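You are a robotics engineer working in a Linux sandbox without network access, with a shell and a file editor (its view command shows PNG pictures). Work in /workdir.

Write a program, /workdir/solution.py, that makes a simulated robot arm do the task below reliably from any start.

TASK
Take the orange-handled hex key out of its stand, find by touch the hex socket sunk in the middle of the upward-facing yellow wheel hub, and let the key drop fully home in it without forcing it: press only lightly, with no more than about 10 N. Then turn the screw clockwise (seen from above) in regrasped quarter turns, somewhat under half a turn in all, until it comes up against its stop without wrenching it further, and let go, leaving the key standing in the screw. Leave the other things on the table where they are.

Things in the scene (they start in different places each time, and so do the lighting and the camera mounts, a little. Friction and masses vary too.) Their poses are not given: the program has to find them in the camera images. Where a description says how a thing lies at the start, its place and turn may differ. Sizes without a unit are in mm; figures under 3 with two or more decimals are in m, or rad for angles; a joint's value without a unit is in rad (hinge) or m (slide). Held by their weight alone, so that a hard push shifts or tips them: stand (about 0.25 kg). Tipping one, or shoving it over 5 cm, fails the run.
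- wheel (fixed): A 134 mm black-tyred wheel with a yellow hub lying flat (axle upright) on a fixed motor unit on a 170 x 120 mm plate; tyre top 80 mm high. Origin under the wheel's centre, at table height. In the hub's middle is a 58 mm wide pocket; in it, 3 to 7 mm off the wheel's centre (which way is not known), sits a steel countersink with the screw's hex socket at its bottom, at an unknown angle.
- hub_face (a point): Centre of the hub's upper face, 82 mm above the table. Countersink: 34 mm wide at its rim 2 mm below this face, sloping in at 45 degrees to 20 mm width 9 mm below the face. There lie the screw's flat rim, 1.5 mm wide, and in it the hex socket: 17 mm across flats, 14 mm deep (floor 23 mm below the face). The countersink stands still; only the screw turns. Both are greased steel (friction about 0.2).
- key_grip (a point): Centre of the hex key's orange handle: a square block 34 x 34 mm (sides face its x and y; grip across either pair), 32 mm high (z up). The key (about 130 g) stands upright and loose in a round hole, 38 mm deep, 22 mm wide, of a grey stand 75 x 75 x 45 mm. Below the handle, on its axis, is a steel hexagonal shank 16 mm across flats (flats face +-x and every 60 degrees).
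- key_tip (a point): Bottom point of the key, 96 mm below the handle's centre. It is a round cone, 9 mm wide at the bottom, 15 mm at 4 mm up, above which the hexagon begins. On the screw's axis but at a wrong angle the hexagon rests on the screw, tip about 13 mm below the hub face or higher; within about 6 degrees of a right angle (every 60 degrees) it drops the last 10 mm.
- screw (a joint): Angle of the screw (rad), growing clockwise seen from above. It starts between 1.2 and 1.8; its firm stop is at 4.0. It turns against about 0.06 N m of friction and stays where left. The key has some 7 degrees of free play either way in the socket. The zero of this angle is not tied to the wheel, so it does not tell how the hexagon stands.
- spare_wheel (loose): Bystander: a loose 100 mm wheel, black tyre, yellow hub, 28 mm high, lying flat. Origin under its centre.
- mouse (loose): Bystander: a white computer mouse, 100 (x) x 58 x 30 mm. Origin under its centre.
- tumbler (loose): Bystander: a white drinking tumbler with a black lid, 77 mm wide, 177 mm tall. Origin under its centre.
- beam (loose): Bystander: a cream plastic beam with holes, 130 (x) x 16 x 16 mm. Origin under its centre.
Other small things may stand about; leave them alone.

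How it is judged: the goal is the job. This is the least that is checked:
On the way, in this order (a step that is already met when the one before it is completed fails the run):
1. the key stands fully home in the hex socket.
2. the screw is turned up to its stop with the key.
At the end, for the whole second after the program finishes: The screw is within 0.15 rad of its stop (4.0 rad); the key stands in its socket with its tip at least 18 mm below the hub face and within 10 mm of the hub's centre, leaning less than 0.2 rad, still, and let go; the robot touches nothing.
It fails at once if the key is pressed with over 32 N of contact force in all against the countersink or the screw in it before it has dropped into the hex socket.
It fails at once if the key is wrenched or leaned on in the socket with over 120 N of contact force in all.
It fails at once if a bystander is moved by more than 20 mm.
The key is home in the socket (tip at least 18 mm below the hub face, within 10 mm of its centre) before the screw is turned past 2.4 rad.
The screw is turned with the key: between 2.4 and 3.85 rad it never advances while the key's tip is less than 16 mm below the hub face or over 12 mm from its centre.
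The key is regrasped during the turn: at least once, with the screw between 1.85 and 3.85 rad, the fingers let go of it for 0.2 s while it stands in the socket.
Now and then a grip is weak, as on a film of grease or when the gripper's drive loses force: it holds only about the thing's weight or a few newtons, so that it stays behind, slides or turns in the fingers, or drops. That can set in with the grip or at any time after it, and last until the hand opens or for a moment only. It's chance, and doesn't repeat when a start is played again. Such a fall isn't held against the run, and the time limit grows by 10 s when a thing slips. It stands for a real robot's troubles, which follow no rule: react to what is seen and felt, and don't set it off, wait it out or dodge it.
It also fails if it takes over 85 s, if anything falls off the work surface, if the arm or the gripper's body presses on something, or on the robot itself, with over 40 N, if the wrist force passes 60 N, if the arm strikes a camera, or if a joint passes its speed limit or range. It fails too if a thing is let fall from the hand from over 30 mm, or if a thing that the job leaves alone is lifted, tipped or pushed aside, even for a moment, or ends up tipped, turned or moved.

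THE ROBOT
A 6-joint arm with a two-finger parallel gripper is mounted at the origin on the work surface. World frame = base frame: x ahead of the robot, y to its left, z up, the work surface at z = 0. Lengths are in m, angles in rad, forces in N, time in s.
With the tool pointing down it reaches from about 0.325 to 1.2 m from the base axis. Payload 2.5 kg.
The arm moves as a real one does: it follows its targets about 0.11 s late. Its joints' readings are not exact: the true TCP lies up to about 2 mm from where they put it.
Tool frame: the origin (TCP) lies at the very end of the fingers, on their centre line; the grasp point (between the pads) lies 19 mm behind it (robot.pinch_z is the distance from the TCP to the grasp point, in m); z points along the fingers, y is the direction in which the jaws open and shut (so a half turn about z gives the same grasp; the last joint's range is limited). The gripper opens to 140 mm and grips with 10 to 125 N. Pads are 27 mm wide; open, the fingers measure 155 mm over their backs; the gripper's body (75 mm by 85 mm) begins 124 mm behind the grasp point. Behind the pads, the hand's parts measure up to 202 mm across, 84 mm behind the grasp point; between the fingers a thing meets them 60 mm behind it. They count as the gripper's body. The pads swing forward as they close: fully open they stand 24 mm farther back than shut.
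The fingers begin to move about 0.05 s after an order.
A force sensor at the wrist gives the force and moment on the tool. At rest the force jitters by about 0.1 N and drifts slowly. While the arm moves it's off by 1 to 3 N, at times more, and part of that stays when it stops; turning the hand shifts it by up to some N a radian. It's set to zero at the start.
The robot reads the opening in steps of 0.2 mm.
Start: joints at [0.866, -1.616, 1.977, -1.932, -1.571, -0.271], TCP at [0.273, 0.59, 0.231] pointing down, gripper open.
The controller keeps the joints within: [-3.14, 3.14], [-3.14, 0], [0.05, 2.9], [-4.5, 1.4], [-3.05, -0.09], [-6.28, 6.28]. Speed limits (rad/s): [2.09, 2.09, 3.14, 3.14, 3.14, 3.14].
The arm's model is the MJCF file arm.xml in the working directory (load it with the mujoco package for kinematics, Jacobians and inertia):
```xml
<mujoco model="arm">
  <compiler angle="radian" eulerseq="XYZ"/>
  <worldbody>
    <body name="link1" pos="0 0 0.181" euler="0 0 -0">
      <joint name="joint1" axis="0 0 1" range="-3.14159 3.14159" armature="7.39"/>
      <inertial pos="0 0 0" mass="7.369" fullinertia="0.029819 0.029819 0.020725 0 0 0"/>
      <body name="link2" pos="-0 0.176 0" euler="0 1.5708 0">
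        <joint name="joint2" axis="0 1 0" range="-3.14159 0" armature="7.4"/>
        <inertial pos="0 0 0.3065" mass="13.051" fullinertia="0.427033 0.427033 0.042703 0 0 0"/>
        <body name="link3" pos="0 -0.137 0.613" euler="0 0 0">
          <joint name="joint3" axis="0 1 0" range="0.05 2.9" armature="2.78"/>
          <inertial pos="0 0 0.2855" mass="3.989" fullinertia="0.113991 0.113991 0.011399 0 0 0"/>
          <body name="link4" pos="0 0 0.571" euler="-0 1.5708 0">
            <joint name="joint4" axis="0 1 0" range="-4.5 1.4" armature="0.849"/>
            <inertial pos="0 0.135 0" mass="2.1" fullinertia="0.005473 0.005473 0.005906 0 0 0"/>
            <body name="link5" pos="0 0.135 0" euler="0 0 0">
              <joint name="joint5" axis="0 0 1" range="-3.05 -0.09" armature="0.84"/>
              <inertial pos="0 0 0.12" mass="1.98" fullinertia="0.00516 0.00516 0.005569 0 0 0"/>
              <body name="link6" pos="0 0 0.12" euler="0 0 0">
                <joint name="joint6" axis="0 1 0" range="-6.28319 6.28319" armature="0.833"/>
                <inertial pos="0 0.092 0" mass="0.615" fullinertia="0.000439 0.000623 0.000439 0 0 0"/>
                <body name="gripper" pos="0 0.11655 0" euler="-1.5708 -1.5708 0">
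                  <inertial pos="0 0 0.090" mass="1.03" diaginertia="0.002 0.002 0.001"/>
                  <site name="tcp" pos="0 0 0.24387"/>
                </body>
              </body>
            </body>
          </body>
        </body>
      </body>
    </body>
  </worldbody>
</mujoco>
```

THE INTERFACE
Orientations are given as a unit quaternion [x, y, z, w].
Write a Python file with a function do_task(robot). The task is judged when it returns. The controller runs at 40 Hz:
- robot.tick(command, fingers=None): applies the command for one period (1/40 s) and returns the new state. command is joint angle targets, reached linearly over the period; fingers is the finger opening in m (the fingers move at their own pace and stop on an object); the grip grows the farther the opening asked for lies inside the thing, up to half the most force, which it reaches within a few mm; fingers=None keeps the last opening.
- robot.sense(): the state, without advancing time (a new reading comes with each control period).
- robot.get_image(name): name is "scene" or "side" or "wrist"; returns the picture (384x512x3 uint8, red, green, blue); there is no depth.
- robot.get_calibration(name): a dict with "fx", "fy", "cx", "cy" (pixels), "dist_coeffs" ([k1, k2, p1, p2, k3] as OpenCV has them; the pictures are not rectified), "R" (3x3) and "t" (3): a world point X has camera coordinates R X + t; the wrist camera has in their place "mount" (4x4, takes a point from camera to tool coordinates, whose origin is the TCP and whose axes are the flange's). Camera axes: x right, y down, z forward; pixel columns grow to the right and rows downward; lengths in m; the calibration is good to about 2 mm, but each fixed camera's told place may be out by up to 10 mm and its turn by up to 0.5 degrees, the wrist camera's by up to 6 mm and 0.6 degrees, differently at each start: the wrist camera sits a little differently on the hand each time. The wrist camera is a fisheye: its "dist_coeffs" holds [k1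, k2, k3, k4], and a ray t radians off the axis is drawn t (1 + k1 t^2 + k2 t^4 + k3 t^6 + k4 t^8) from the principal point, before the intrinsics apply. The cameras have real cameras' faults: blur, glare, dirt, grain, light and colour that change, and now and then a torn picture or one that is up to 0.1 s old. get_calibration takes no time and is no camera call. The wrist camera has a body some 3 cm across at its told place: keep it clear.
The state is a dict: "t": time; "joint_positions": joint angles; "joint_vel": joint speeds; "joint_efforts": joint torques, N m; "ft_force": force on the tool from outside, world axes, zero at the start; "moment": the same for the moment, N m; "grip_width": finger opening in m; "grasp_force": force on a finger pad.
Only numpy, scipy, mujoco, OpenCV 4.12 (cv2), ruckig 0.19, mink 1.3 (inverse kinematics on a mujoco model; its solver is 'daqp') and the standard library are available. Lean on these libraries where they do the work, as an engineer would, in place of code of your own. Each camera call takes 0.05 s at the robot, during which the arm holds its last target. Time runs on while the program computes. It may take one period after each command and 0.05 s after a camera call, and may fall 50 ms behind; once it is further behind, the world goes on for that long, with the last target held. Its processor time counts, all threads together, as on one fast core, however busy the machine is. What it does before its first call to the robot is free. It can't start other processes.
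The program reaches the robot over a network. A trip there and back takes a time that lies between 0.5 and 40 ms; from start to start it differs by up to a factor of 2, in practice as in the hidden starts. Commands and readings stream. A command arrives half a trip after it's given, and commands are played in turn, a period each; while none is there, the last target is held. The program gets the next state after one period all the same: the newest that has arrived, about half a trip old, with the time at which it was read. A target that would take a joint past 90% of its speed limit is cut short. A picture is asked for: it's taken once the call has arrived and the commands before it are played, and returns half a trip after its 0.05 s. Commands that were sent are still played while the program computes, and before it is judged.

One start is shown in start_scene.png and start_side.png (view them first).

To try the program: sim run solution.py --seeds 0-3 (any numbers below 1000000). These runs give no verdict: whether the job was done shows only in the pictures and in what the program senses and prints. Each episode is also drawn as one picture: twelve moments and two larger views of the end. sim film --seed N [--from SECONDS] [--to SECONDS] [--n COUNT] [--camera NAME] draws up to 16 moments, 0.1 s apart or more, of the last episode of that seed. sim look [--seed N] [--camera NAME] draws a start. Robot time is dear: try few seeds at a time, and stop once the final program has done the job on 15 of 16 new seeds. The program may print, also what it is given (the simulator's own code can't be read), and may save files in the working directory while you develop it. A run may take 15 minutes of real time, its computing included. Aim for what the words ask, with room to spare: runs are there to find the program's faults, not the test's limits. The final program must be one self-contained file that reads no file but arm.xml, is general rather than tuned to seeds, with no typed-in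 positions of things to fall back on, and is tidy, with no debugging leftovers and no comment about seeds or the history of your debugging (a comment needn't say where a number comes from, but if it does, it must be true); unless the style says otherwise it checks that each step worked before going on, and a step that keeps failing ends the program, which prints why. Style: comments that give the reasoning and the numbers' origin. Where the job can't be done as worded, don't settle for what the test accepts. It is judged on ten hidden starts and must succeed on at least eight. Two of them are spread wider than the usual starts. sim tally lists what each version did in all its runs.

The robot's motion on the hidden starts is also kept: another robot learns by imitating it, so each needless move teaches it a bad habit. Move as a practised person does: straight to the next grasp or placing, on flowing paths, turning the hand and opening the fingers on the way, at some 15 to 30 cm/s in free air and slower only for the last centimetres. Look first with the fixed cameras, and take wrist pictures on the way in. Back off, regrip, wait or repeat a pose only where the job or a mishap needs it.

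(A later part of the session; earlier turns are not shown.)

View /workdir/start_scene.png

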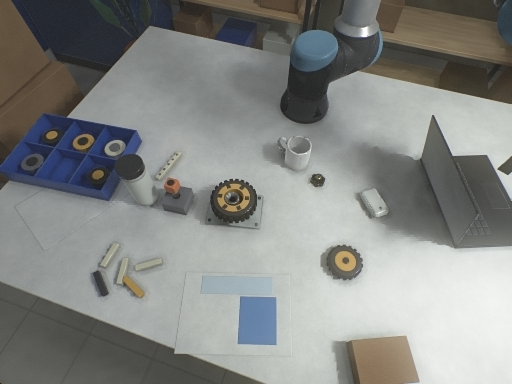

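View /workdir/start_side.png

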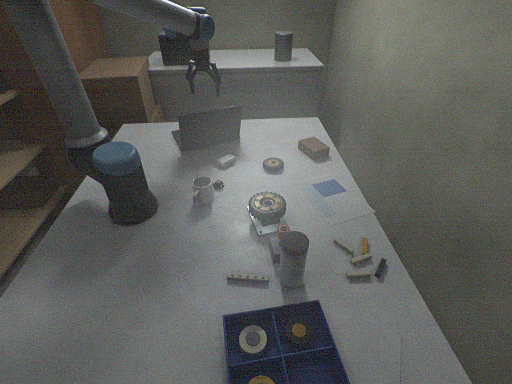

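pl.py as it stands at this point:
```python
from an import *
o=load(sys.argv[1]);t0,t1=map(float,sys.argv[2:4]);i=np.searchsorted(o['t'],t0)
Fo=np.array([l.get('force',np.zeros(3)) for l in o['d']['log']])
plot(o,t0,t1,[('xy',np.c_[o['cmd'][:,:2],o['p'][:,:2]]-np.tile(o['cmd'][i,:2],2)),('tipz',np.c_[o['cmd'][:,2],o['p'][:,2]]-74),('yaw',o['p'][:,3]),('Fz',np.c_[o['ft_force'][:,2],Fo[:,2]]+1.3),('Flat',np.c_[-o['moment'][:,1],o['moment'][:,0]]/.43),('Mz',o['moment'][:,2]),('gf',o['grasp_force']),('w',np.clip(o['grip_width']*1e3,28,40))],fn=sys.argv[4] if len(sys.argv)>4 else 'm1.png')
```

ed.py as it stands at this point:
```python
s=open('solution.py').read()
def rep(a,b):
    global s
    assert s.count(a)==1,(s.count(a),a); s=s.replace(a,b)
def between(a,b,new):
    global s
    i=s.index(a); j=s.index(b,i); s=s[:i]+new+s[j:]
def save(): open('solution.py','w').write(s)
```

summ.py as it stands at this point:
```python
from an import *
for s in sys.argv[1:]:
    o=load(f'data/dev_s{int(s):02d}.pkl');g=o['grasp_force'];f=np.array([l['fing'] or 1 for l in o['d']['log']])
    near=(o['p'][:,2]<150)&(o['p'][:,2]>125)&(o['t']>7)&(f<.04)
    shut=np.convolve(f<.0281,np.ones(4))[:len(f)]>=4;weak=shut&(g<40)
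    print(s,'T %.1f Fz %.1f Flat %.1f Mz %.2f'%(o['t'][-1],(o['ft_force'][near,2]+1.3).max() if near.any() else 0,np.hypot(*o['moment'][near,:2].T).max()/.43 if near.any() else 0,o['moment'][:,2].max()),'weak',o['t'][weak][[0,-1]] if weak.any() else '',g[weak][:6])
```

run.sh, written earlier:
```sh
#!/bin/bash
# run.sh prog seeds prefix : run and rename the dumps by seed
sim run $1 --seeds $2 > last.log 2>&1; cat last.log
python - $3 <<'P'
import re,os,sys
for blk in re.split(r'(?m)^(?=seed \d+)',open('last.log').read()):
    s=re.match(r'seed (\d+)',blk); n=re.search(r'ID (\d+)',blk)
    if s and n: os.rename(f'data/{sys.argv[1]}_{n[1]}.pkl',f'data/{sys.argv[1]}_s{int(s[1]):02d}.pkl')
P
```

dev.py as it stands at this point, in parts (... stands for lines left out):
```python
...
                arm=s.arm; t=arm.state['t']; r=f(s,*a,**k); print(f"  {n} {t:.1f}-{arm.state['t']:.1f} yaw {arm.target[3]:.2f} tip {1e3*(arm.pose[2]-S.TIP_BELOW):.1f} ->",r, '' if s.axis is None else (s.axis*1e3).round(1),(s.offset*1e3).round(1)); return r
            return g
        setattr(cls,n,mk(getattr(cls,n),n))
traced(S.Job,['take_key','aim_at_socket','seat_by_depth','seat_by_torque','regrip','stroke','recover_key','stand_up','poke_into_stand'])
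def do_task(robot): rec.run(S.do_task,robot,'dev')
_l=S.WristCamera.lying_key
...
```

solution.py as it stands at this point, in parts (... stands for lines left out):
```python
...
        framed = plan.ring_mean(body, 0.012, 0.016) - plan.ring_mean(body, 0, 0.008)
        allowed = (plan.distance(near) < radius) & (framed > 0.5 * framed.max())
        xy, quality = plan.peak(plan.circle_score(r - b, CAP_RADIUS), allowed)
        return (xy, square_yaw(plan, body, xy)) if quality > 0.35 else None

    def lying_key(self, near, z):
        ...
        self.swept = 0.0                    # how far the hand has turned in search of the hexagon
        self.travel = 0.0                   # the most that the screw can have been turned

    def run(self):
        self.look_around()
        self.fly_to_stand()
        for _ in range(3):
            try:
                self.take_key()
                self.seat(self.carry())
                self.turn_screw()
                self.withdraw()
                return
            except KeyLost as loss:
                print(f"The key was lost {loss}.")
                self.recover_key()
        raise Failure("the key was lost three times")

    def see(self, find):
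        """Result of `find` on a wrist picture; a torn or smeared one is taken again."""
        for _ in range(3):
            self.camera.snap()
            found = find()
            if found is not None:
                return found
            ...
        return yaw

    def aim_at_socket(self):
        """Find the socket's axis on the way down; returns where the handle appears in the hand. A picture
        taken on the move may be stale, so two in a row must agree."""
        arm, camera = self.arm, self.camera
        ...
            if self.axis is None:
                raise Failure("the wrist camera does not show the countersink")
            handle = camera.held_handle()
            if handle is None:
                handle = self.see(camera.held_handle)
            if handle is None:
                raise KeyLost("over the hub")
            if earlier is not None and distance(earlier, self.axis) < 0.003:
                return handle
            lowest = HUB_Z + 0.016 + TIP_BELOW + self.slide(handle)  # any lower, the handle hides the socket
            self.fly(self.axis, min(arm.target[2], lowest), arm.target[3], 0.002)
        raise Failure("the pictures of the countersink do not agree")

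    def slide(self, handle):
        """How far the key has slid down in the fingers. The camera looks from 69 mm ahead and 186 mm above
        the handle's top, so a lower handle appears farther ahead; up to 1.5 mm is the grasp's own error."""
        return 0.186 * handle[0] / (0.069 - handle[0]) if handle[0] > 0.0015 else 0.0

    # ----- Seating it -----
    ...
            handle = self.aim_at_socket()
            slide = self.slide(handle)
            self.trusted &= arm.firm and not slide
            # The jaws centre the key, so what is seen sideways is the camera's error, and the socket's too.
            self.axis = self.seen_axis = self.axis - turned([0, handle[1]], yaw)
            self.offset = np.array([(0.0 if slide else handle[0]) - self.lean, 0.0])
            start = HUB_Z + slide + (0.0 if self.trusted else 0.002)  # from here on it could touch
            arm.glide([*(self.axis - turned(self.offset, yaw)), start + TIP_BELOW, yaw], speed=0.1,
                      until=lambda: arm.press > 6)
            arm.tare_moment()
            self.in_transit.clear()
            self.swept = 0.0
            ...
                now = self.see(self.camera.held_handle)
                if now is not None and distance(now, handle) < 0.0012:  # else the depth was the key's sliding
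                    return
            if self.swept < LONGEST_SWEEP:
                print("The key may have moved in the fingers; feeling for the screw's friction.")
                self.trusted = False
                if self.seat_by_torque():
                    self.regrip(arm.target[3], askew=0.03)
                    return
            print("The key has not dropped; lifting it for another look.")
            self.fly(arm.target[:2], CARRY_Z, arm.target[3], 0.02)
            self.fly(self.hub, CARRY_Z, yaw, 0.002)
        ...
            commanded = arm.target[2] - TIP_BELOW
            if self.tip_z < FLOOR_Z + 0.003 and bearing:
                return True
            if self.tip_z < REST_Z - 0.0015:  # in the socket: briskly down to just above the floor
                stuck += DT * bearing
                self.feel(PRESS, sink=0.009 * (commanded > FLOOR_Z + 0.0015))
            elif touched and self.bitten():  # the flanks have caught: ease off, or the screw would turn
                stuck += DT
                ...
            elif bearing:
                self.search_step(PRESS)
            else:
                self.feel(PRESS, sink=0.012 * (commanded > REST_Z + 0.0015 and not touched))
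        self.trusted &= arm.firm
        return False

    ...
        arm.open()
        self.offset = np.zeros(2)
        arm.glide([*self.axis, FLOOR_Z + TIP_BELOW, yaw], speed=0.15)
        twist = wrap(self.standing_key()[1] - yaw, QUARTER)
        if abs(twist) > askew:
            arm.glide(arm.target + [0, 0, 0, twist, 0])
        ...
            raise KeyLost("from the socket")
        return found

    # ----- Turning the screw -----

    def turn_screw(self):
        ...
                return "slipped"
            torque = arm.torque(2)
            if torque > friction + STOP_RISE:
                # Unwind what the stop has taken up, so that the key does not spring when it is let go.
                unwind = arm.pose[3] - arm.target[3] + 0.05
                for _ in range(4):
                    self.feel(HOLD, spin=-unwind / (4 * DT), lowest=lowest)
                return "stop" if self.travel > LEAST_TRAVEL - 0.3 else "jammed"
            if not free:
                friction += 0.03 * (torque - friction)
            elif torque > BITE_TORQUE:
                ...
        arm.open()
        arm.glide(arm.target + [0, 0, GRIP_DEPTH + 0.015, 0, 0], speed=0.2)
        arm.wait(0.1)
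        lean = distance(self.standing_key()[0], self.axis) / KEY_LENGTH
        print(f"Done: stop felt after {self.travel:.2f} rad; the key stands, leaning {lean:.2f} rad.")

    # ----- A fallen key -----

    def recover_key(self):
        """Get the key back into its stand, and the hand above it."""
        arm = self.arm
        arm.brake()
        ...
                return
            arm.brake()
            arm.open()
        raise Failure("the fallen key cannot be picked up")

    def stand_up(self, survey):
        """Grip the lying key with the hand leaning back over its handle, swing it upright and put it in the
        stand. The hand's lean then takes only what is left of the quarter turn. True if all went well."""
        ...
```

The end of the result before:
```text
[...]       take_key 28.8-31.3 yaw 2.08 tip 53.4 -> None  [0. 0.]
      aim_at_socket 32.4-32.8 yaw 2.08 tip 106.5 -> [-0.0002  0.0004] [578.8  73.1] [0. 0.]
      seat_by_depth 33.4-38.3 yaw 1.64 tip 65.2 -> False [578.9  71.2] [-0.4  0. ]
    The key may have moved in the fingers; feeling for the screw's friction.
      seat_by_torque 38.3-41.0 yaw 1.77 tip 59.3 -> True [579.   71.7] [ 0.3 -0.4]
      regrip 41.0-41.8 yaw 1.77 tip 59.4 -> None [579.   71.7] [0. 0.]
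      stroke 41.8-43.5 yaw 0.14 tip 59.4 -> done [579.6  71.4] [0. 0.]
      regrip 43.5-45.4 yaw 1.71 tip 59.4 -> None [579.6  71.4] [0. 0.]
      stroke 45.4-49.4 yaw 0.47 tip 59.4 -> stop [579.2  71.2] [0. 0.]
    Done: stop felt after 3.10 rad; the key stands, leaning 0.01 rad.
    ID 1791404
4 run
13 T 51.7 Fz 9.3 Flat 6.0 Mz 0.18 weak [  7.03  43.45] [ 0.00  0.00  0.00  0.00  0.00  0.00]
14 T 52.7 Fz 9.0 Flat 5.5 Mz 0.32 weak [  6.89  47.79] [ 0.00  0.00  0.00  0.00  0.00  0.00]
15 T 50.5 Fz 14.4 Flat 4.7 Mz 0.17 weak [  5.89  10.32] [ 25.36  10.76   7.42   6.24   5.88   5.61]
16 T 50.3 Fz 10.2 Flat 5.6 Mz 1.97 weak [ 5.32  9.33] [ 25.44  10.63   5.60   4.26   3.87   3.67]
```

```bash
cd /workdir; python pl.py data/dev_s16.pkl 33 42 m1.png; python pl.py data/dev_s15.pkl 35 50 m2.png
```

View /workdir/m1.png

View /workdir/m2.png

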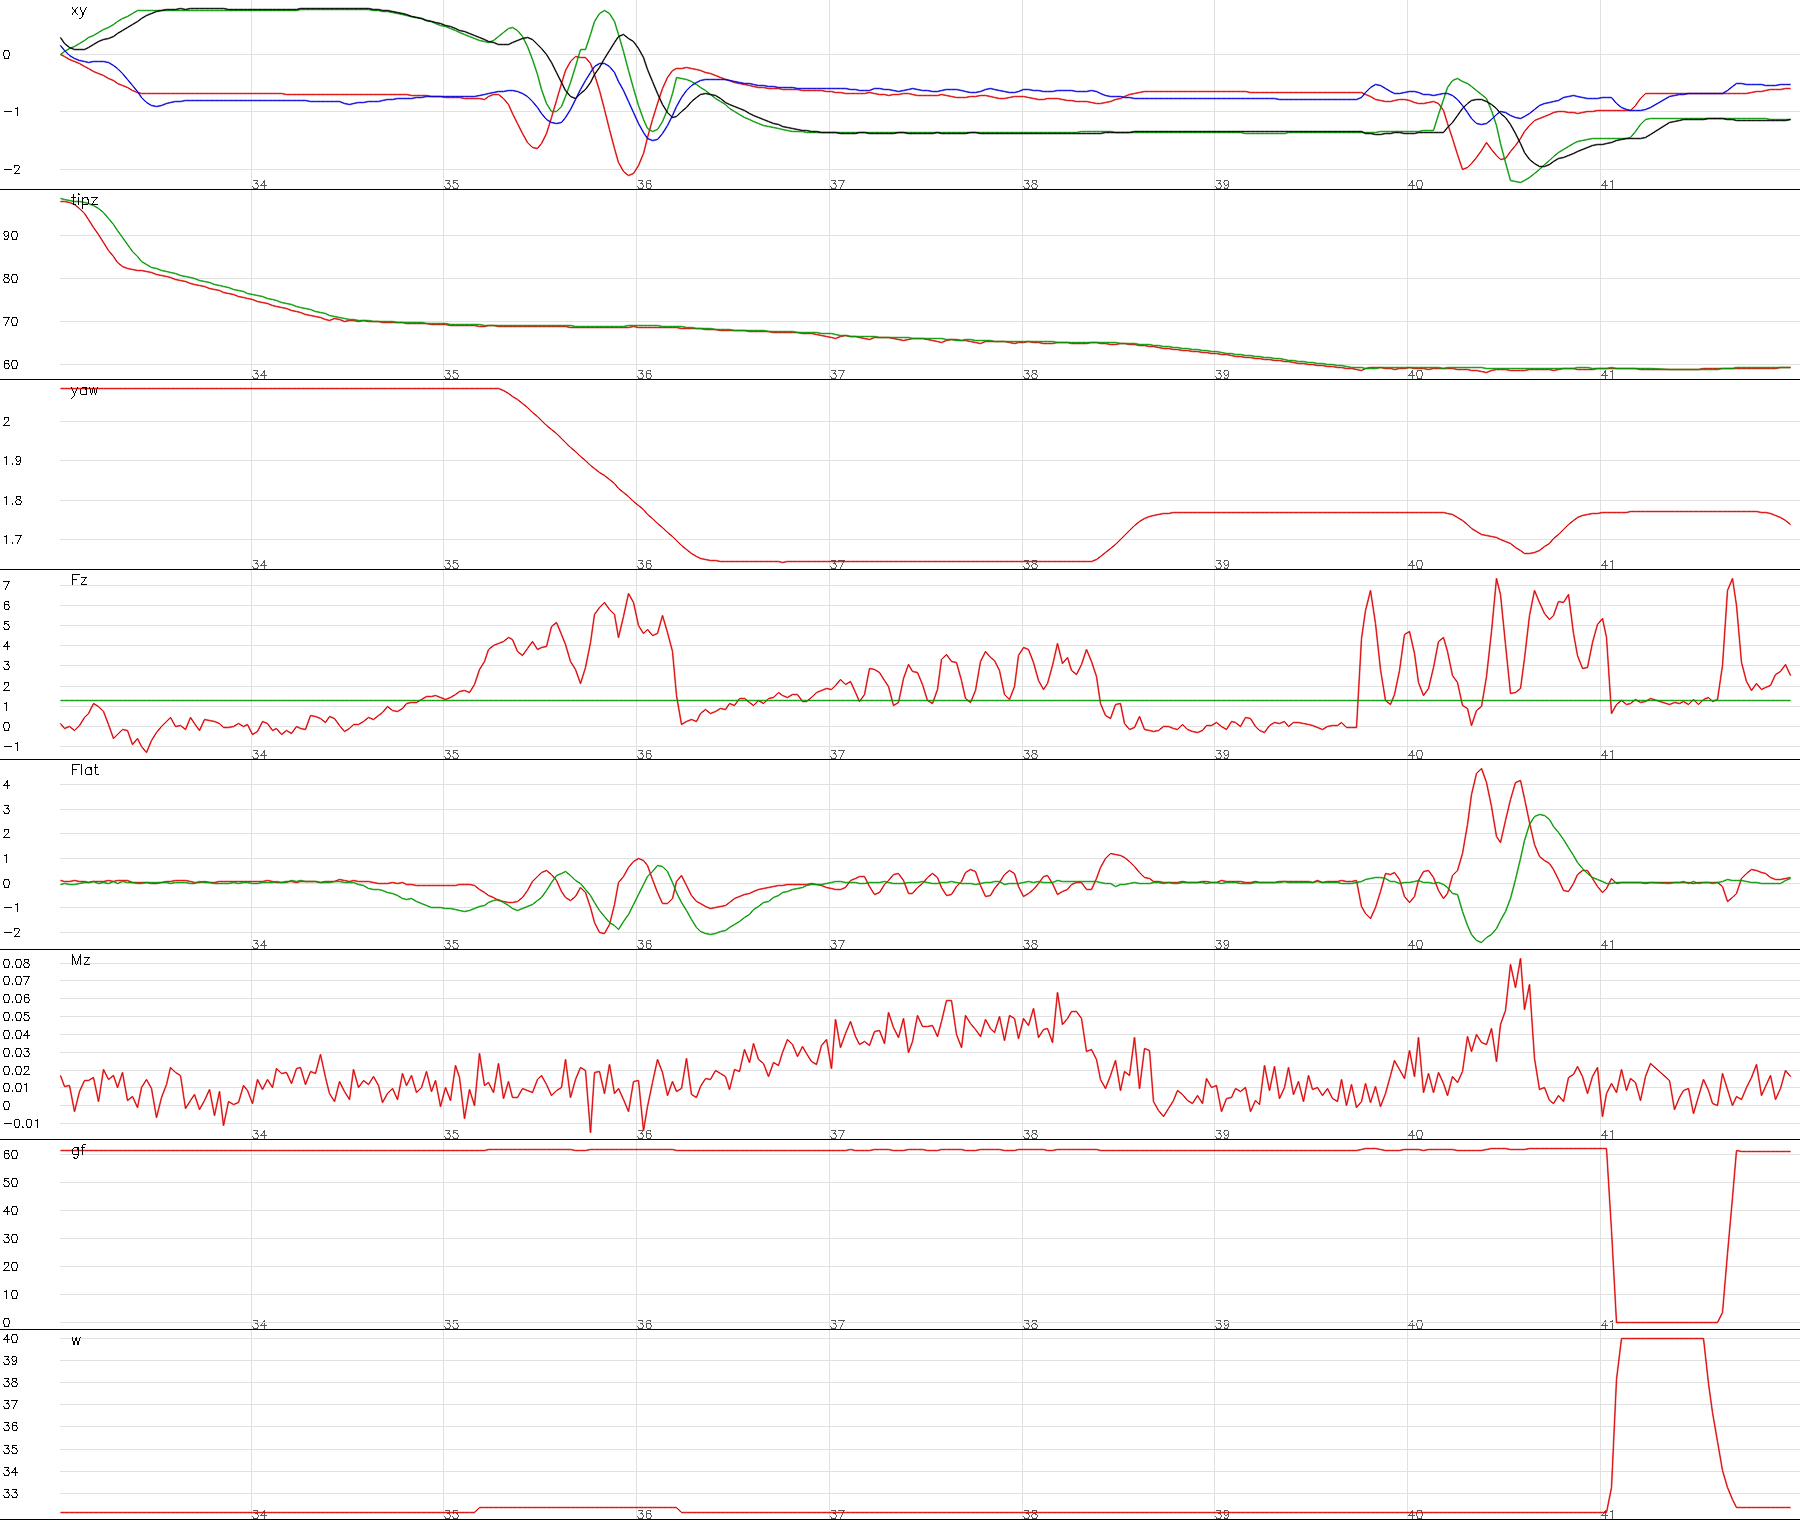

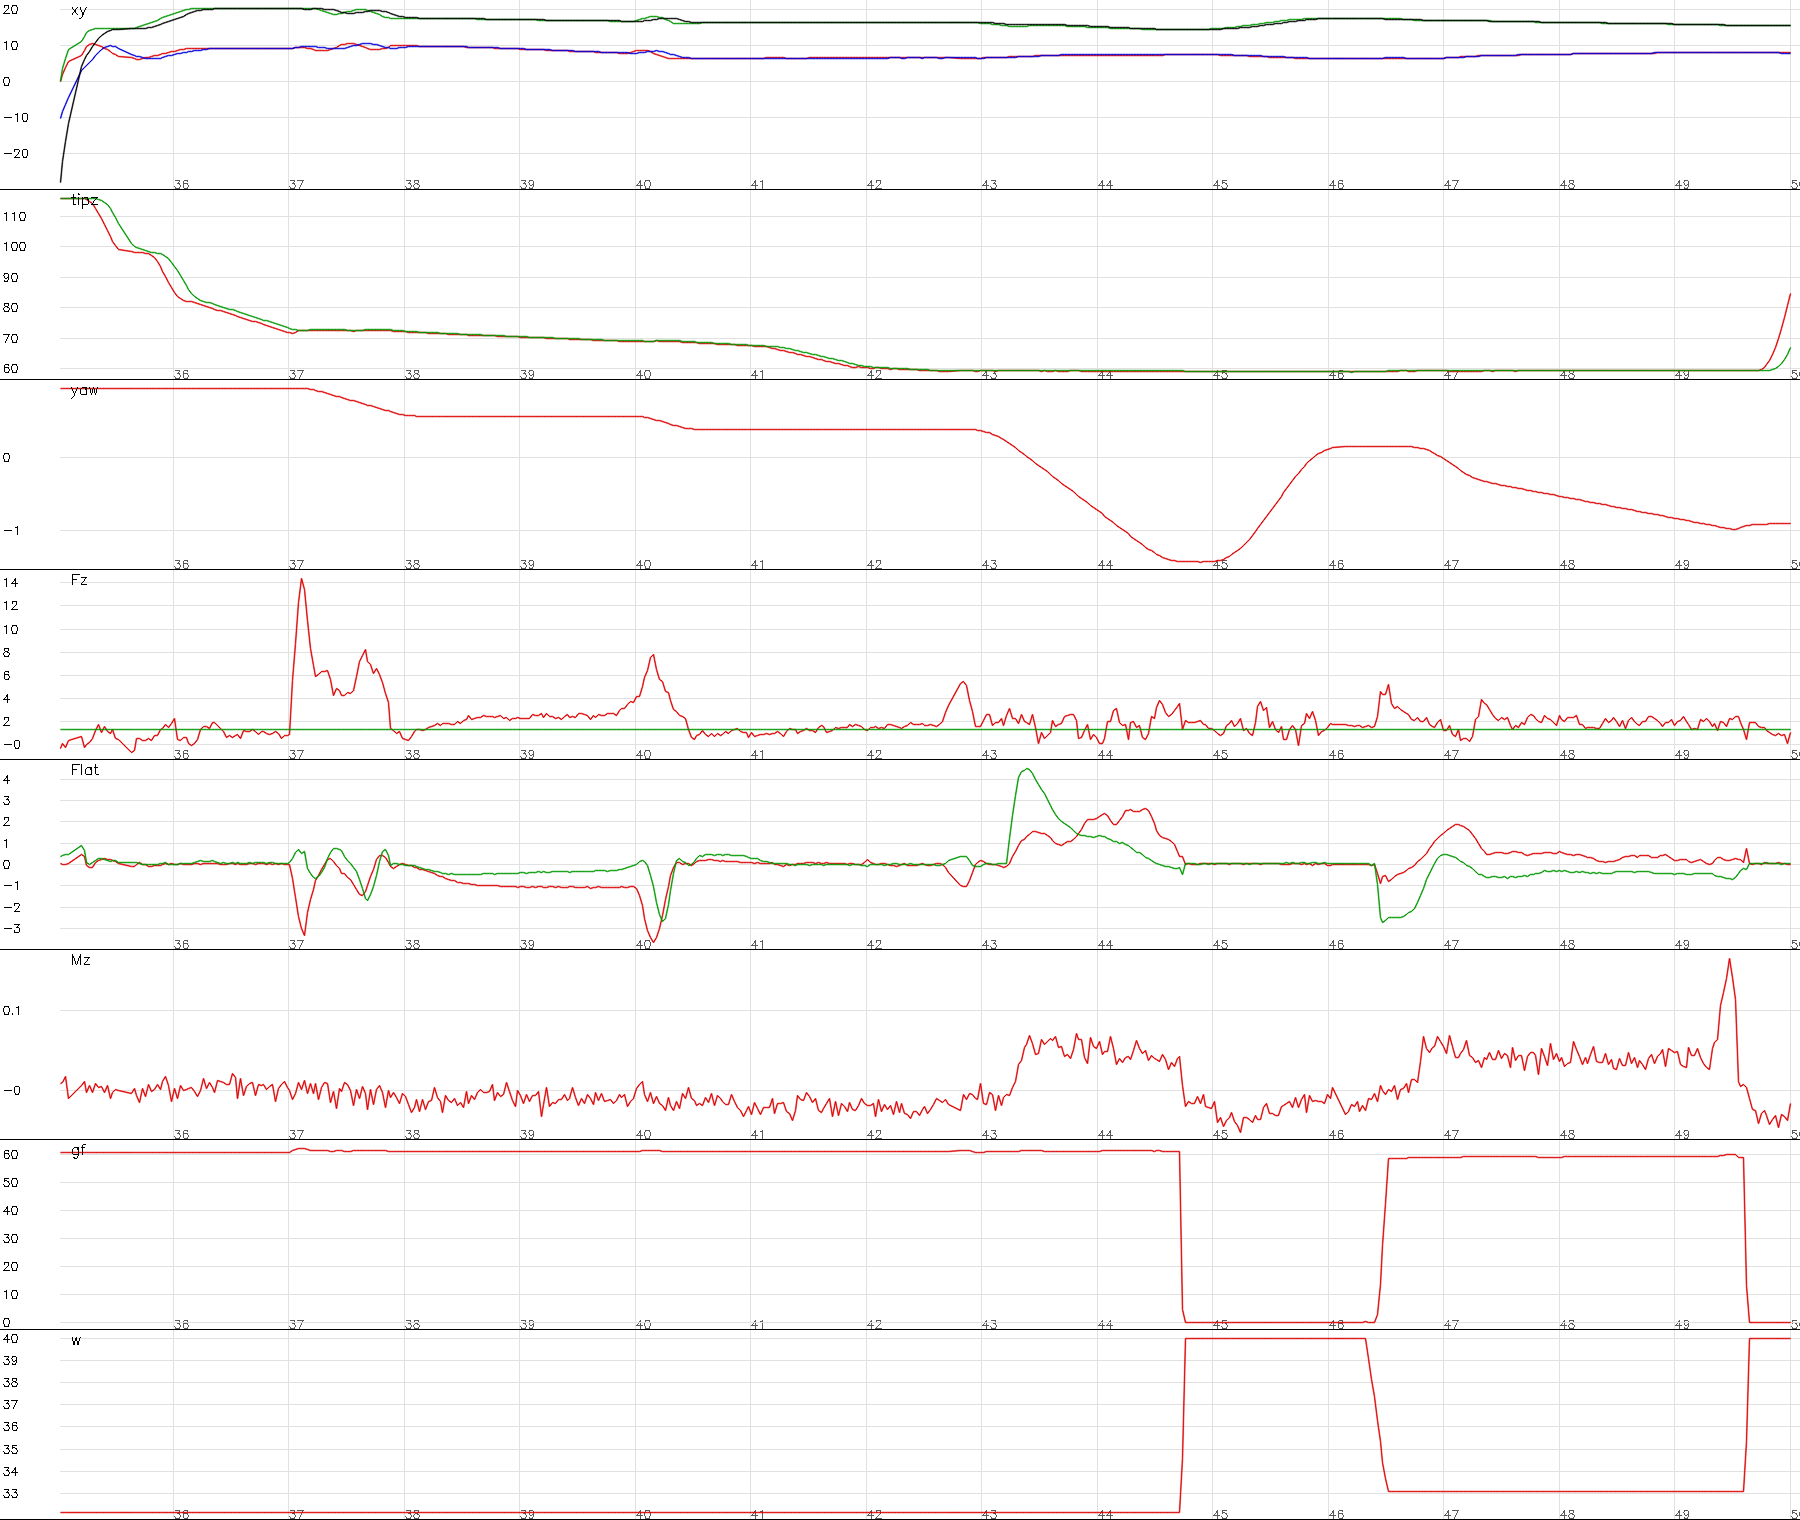

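```bash
cd /workdir; python - <<'E'
from ed import *
between("    def run(self):","    def see(",'''    def run(self):
        self.look_around()
        self.fly_to_stand()
        in_socket = False
        for _ in range(3):
            try:
                if in_socket:
                    self.reseat()
                else:
                    self.take_key()
                    self.seat(self.carry())
                self.turn_screw()
                self.withdraw()
                return
            except KeyLost as loss:
                print(f"The key was lost {loss}.")
                in_socket = self.recover_key()
        raise Failure("the key was lost three times")

''')
rep("if quality > 0.35 else None","if quality > 0.3 else None")
between('''        """Find the socket's axis on the way down''','''        raise Failure("the pictures of the c''','''        """Find the socket's axis on the way down. A picture taken on the move may be stale, so two in a row
        must agree. Returns where the handle appears in the hand, or None if it could not be made out."""
        arm, camera = self.arm, self.camera
        self.axis = handle = None
        for _ in range(4):
            earlier, self.axis = self.axis, self.see(lambda: camera.socket(self.hub))
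            if arm.empty:
                raise KeyLost("over the hub")
            if self.axis is None:
                raise Failure("the wrist camera does not show the countersink")
            seen = camera.held_handle()
            handle = handle if seen is None else seen
            if earlier is not None and distance(earlier, self.axis) < 0.003:
                return handle
            lowest = HUB_Z + 0.016 + TIP_BELOW + self.slide(handle)  # any lower, the handle hides the socket
            self.fly(self.axis, min(arm.target[2], lowest), arm.target[3], 0.002)
''')
rep('''        return 0.186 * handle[0]''','''        if handle is None:
            return GRIP_DEPTH
        return 0.186 * handle[0]''')
between("            # The jaws centre the key, so what","            arm.tare_moment()",'''            if handle is not None:  # the jaws centre the key, so what is seen sideways is the camera's error
                self.axis = self.axis - turned([0, handle[1]], yaw)
            self.seen_axis, self.offset = self.axis, np.array([-self.lean, 0.0])
            start = min(HUB_Z + TIP_BELOW + slide, arm.target[2])  # from here on the tip could touch
            arm.glide([*(self.axis - turned(self.offset, yaw)), start, yaw], speed=0.1, until=lambda: arm.press > 6)
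''')
between("            if self.swept < LONGEST_SWEEP:\n                print","            print(\"The key has not dropped",'''            if self.swept < LONGEST_SWEEP:
                print("The key may have moved in the fingers; feeling for the screw's friction.")
                self.trusted = False
                if self.seat_by_torque():
                    self.regrip(arm.target[3], askew=0.03)
                    return
''')
rep('''            if self.tip_z < REST_Z - 0.0015:  # in the socket: briskly down to just above the floor
                stuck += DT * bearing
                self.feel(PRESS, sink=0.009 * (commanded > FLOOR_Z + 0.0015))''','''            if self.tip_z < REST_Z - 0.0012:  # in the socket: down to near the floor, keeping off the flanks
                stuck += DT * bearing
                self.feel(PRESS, spin=np.clip(-5 * arm.torque(4), -0.2, 0.2),
                          sink=0.009 * (commanded > FLOOR_Z + 0.0012))''')
rep('''            else:
                self.feel(PRESS, sink=0.012 * (commanded > REST_Z + 0.0015 and not touched))''','''            elif touched or commanded < REST_Z + 0.0008:
                self.feel(PRESS)
            else:  # a touch peaks at about 1.2 N per mm/s, and the tip reaches the screw's rim 4 mm above rest
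                self.feel(PRESS, sink=0.012 if commanded > REST_Z + 0.005 else 0.007)''')
between("        twist = wrap(self.standing_key()","    # ----- Turning",'''        found = self.see(self.standing_handle)
        twist = 0.0 if found is None else wrap(found[1] - yaw, QUARTER)
        if abs(twist) > askew:
            arm.glide(arm.target + [0, 0, 0, twist, 0])
        arm.close()
        if arm.empty:
            raise KeyLost("from the socket")
        self.in_transit.clear()

    def standing_handle(self):
        return self.camera.handle(self.axis, FLOOR_Z + KEY_LENGTH, 0.02)

''')
between("                # Unwind what the stop","            if not free:",'''                # Halt where the hand is. The stop keeps pushing back; a jolt does not.
                self.feel(HOLD, spin=(arm.target[3] - arm.pose[3]) / DT / 2, lowest=lowest)
                for _ in range(5):
                    self.feel(HOLD, lowest=lowest)
                if arm.firm and arm.torque(3) > friction + STOP_RISE / 2:
                    for _ in range(4):  # unwind, so that the key does not spring when it is let go
                        self.feel(HOLD, spin=-0.5, lowest=lowest)
                    return "stop" if self.travel > LEAST_TRAVEL - 0.3 else "jammed"
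                spin = 0.0
                continue
''')
rep("# Halt where the hand is.","# Take back half the lag and halt.")
between("        lean = distance(self.standing_key()","\n    # ----- A fallen",'''        if self.see(self.standing_handle) is None and not self.stands_in_socket(Survey(arm.robot)):
            raise KeyLost("from the socket")
        print(f"Done: the stop was felt after about {self.travel:.1f} rad and the key stands in the screw.")

    def stands_in_socket(self, survey):
        xy, score = survey.handle(FLOOR_Z + KEY_REACH)
        return score > 0.25 and distance(xy, self.hub) < 0.025
''')
between('''        """Get the key back into its stand, and''','''        raise Failure("the fallen key cannot''','''        """Find the key and bring the hand above it, first putting it back in its stand if it has fallen over.
        True if it stands in the socket instead."""
        arm = self.arm
        for _ in range(3):
            arm.brake()
            arm.open()
            arm.glide([*arm.target[:2], CRUISE_Z, *arm.target[3:]], within=0.05)
            arm.glide([*arm.target[:2], CRUISE_Z, arm.target[3]])
            survey = Survey(arm.robot)
            if self.stands_in_socket(survey):
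                arm.glide([*self.hub, HOVER_Z, arm.target[3]])
                return True
            if distance(survey.handle(STAND_FLOOR_Z + KEY_REACH)[0], self.stand) < 0.03 or self.stand_up(survey):
                self.fly_to_stand()
                return False
''')
rep('''    def stand_up(self''','''    def reseat(self):
        """Take a key that stands in the socket, or perhaps only on the screw's rim, and make sure it is home."""
        arm = self.arm
        found = self.see(lambda: self.camera.handle(self.hub, FLOOR_Z + KEY_LENGTH, 0.035))
        if found is None:
            raise Failure("the key is on the hub but not upright")
        self.axis = self.seen_axis = found[0] if self.seen_axis is None else self.seen_axis
        yaw = arm.target[3] + wrap(found[1] - arm.target[3], QUARTER)
        arm.glide([*self.axis, HOVER_Z, yaw], within=0.003)
        self.regrip(yaw, askew=0.03)
        self.swept = 0.0
        if not self.seat_by_torque():
            raise Failure("the key does not go home in the socket")
        self.regrip(arm.target[3], askew=0.03)

    def stand_up(self''')
save()
E
sed -i "s/'poke_into_stand'\]/'poke_into_stand','reseat']/" dev.py
cat > fuzz.py <<'E'
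from solution import *
class F:
    def __init__(s): s.q=np.array([0.866,-1.616,1.977,-1.932,-1.571,-0.271]);s.t=0;s.m=0
    def sense(s): return dict(t=s.t,joint_positions=s.q,joint_vel=np.ones(6),moment=np.zeros(3))
    def tick(s,q,f): s.m=max(s.m,(abs(q-s.q)*40/[2.09,2.09,3.14,3.14,3.14,3.14]).max());s.q=np.array(q);s.t+=DT;return s.sense()
r=F();a=Arm(r);g=np.random.default_rng(0);n=0
for i in range(1500):
    k=g.integers(4)
    goal=np.r_[g.uniform([.35,-.4,.1,0],[.7,.3,.25,2])] if k==0 else a.target[:4]+g.normal(size=4)*10.**g.integers(-12,-1)*g.integers(2,size=4)
    try:
        a.brake() if k==3 else a.glide(goal,speed=g.choice([.015,.1,.28]) if k else .28,within=g.choice([0,.002,.01,.05]))
    except Exception as e: n+=1;print(k,str(e)[:300])
print('errors',n,'speed',r.m)
E
python fuzz.py | tail -20; ./run.sh dev.py 100-107 dev | grep -v drawn;python summ.py $(seq 100 107)
```

```text
[ruckig] error in step 2 in dof: 3 for t sync: 0.000000 input: 
inp.synchronization = Synchronization.Phase
inp.current_position = [0.3587754635788623, -0.3676693109835665, 0.2233545928436135, 1.051683367714098, 0]
inp.current_velocity = [1.387778780781446e-16, -6.938893903907228e-18, 6.93889390390
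3 
[ruckig] error in step 2 in dof: 3 for t sync: 0.000000 input: 
inp.synchronization = Synchronization.Phase
inp.current_position = [0.3587754635788623, -0.3676693109835665, 0.2233545928436135, 1.051683367714098, 0]
inp.current_velocity = [1.387778780781446e-16, -6.938893903907228e-18, 6.93889390390
3 
[ruckig] error in step 2 in dof: 3 for t sync: 0.000000 input: 
inp.synchronization = Synchronization.Phase
inp.current_position = [0.3587754635788623, -0.3676693109835665, 0.2233545928436135, 1.051683367714098, 0]
inp.current_velocity = [1.387778780781446e-16, -6.938893903907228e-18, 6.93889390390
3 
[ruckig] error in step 2 in dof: 3 for t sync: 0.000000 input: 
inp.synchronization = Synchronization.Phase
inp.current_position = [0.3587754635788623, -0.3676693109835665, 0.2233545928436135, 1.051683367714098, 0]
inp.current_velocity = [1.387778780781446e-16, -6.938893903907228e-18, 6.93889390390
errors 12 speed 0.8299273179266587
seed 100: ran (20.76 s)
  peaks (forces smoothed over 0.04 s; joint_speed as a share of its limit): {'wrist_N': 3.66, 'joint_speed': 0.69}
  printed:
      take_key 3.2-5.9 yaw 0.40 tip 51.5 -> None  [0. 0.]
      aim_at_socket 7.2-7.6 yaw 0.40 tip 107.1 -> [-0.0003  0.0002] [684.3  18.5] [0. 0.]
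      seat_by_depth 8.2-12.1 yaw 0.20 tip 59.6 -> True [684.3  17.6] [0. 0.]
      stroke 12.1-14.0 yaw -1.55 tip 59.6 -> done [683.6  17.4] [0. 0.]
      regrip 14.0-15.9 yaw 0.02 tip 59.4 -> None [683.6  17.4] [0. 0.]
      stroke 15.9-18.4 yaw -0.88 tip 59.4 -> stop [683.5  17.7] [0. 0.]
    Done: the stop was felt after about 2.5 rad and the key stands in the screw.
    ID 1382789
seed 101: ran (22.61 s)
  peaks (forces smoothed over 0.04 s; joint_speed as a share of its limit): {'wrist_N': 3.76, 'joint_speed': 0.69}
  printed:
    The grip gave way over the stand; gripping again.
      take_key 3.2-8.4 yaw 1.50 tip 51.5 -> None  [0. 0.]
      aim_at_socket 9.6-10.0 yaw 1.50 tip 107.1 -> [0.0001 0.0001] [526.   87.9] [0. 0.]
      seat_by_depth 10.6-14.5 yaw 1.25 tip 59.3 -> True [526.4  87.4] [-0.1  0. ]
      stroke 14.5-16.4 yaw -0.44 tip 59.3 -> done [526.   88.5] [-0.1  0. ]
      regrip 16.4-18.3 yaw 1.13 tip 59.4 -> None [526.   88.5] [0. 0.]
      stroke 18.3-20.3 yaw 0.38 tip 59.4 -> stop [526.6  88.5] [0. 0.]
    Done: the stop was felt after about 2.4 rad and the key stands in the screw.
    ID 2064179
seed 102: ran (22.34 s)
  peaks (forces smoothed over 0.04 s; joint_speed as a share of its limit): {'wrist_N': 4.37, 'joint_speed': 0.69}
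  printed:
      take_key 3.4-5.9 yaw 0.79 tip 51.5 -> None  [0. 0.]
      aim_at_socket 6.9-7.3 yaw 0.80 tip 107.1 -> [0.0006 0.0004] [422.4 -52.2] [0. 0.]
      seat_by_depth 8.0-12.8 yaw 0.17 tip 59.3 -> True [422.7 -53.2] [0. 0.]
      stroke 12.8-14.7 yaw -1.53 tip 59.3 -> done [421.8 -53.4] [0. 0.]
      regrip 14.7-16.6 yaw 0.04 tip 59.4 -> None [421.8 -53.4] [0. 0.]
      stroke 16.6-16.7 yaw 0.01 tip 59.4 -> slipped [421.8 -53.3] [0. 0.]
    The turn was cut short (slipped); gripping again.
      regrip 16.7-18.0 yaw 0.11 tip 59.3 -> None [421.8 -53.3] [0. 0.]
      stroke 18.0-20.0 yaw -0.65 tip 59.4 -> stop [421.7 -53.2] [0. 0.]
    Done: the stop was felt after about 2.4 rad and the key stands in the screw.
    ID 1481717
seed 103: ran (23.87 s)
  peaks (forces smoothed over 0.04 s; joint_speed as a share of its limit): {'wrist_N': 3.95, 'joint_speed': 0.69}
  printed:
    The grip gave way over the stand; gripping again.
      take_key 3.7-8.5 yaw 3.02 tip 51.5 -> None  [0. 0.]
      aim_at_socket 10.2-10.7 yaw 3.02 tip 107.1 -> [ 0.0001 -0.0001] [519.1 144.2] [0. 0.]
      seat_by_depth 11.3-15.2 yaw 2.98 tip 59.3 -> True [519.6 143.8] [-0.5  0. ]
      stroke 15.2-17.1 yaw 1.17 tip 59.3 -> done [519.2 143.2] [-0.5  0. ]
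      regrip 17.1-19.1 yaw 2.74 tip 59.4 -> None [519.2 143.2] [0. 0.]
      stroke 19.1-21.6 yaw 1.85 tip 59.4 -> stop [518.9 143.4] [0. 0.]
    Done: the stop was felt after about 2.5 rad and the key stands in the screw.
    ID 1739761
seed 104: ran (23.71 s)
  peaks (forces smoothed over 0.04 s; joint_speed as a share of its limit): {'wrist_N': 3.97, 'joint_speed': 0.69}
  printed:
      take_key 4.0-6.5 yaw 1.26 tip 51.4 -> None  [0. 0.]
      aim_at_socket 9.3-9.7 yaw 1.26 tip 106.9 -> [-0.0003  0.0001] [519.5  40.5] [0. 0.]
      seat_by_depth 10.4-14.9 yaw 0.82 tip 59.1 -> True [519.4  39.4] [0. 0.]
      stroke 14.9-16.8 yaw -0.99 tip 59.2 -> done [519.2  39.3] [0. 0.]
      regrip 16.8-18.8 yaw 0.58 tip 59.4 -> None [519.2  39.3] [0. 0.]
      stroke 18.8-21.4 yaw -0.36 tip 59.4 -> stop [519.1  39.4] [0. 0.]
    Done: the stop was felt after about 2.6 rad and the key stands in the screw.
    ID 1982629
seed 105: ran (21.24 s)
  peaks (forces smoothed over 0.04 s; joint_speed as a share of its limit): {'wrist_N': 5.07, 'joint_speed': 0.69}
  printed:
      take_key 3.7-6.1 yaw -0.61 tip 53.4 -> None  [0. 0.]
      aim_at_socket 7.5-7.9 yaw -0.60 tip 106.5 -> [-0.0001  0.0001] [574.5  16.7] [0. 0.]
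      seat_by_depth 8.6-12.8 yaw -0.57 tip 59.3 -> True [574.1  16.2] [0. 0.]
      stroke 12.8-14.5 yaw -2.14 tip 59.4 -> done [574.5  16.4] [0. 0.]
      regrip 14.5-16.4 yaw -0.57 tip 59.4 -> None [574.5  16.4] [0. 0.]
      stroke 16.4-18.9 yaw -1.49 tip 59.4 -> stop [574.6  16. ] [0. 0.]
    Done: the stop was felt after about 2.6 rad and the key stands in the screw.
    ID 2163684
seed 106: ran (24.06 s, 0.05 s of it while the program computed)
  peaks (forces smoothed over 0.04 s; joint_speed as a share of its limit): {'wrist_N': 4.1, 'joint_speed': 0.69}
  printed:
      take_key 3.3-5.7 yaw 0.98 tip 53.5 -> None  [0. 0.]
      aim_at_socket 7.0-7.4 yaw 0.98 tip 106.6 -> [ 0.     -0.0001] [519.8  88.9] [0. 0.]
      seat_by_depth 8.0-13.2 yaw 0.28 tip 59.4 -> True [519.5  86.8] [0. 0.]
      stroke 13.2-15.1 yaw -1.54 tip 59.4 -> done [520.   87.6] [0. 0.]
      regrip 15.1-17.0 yaw 0.03 tip 59.4 -> None [520.   87.6] [0. 0.]
      stroke 17.0-19.1 yaw -0.88 tip 59.4 -> slipped [520.2  87.1] [0. 0.]
    The turn was cut short (slipped); gripping again.
      regrip 19.1-20.3 yaw -0.77 tip 59.3 -> None [520.2  87.1] [0. 0.]
      stroke 20.3-21.8 yaw -1.04 tip 59.4 -> stop [520.2  87. ] [0. 0.]
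    Done: the stop was felt after about 2.8 rad and the key stands in the screw.
    ID 1958357
seed 107: ran (22.82 s)
  peaks (forces smoothed over 0.04 s; joint_speed as a share of its limit): {'wrist_N': 3.75, 'joint_speed': 0.69}
  printed:
      take_key 3.8-6.5 yaw 0.46 tip 51.5 -> None  [0. 0.]
      aim_at_socket 7.9-8.4 yaw 0.47 tip 107.1 -> [-0.      0.0004] [599.4 -23.9] [0. 0.]
      seat_by_depth 9.0-13.0 yaw 0.22 tip 59.4 -> True [599.8 -24.9] [0. 0.]
      stroke 13.0-14.9 yaw -1.56 tip 59.4 -> done [599.8 -25.7] [0. 0.]
      regrip 14.9-16.9 yaw 0.01 tip 59.4 -> None [599.8 -25.7] [0. 0.]
      stroke 16.9-20.5 yaw -1.23 tip 59.4 -> stop [599.5 -25.8] [0. 0.]
    Done: the stop was felt after about 2.9 rad and the key stands in the screw.
    ID 2051081
8 run
100 T 19.4 Fz 4.5 Flat 1.9 Mz 0.20 weak  []
101 T 21.2 Fz 5.1 Flat 2.9 Mz 0.23 weak [ 5.38  6.58] [ 35.06  29.08  27.14  26.37  26.09  25.98]
102 T 21.0 Fz 6.2 Flat 1.7 Mz 0.21 weak [ 16.71  16.71] [ 34.33]
103 T 22.5 Fz 4.4 Flat 1.3 Mz 0.23 weak [ 5.77  5.84] [ 25.37  11.91   8.71   7.67]
104 T 22.3 Fz 5.5 Flat 2.2 Mz 0.18 weak  []
105 T 19.9 Fz 9.0 Flat 2.6 Mz 0.22 weak  []
106 T 22.7 Fz 8.2 Flat 2.4 Mz 0.21 weak [ 19.06  19.06] [ 34.34]
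107 T 21.4 Fz 4.8 Flat 1.6 Mz 0.16 weak  []
```

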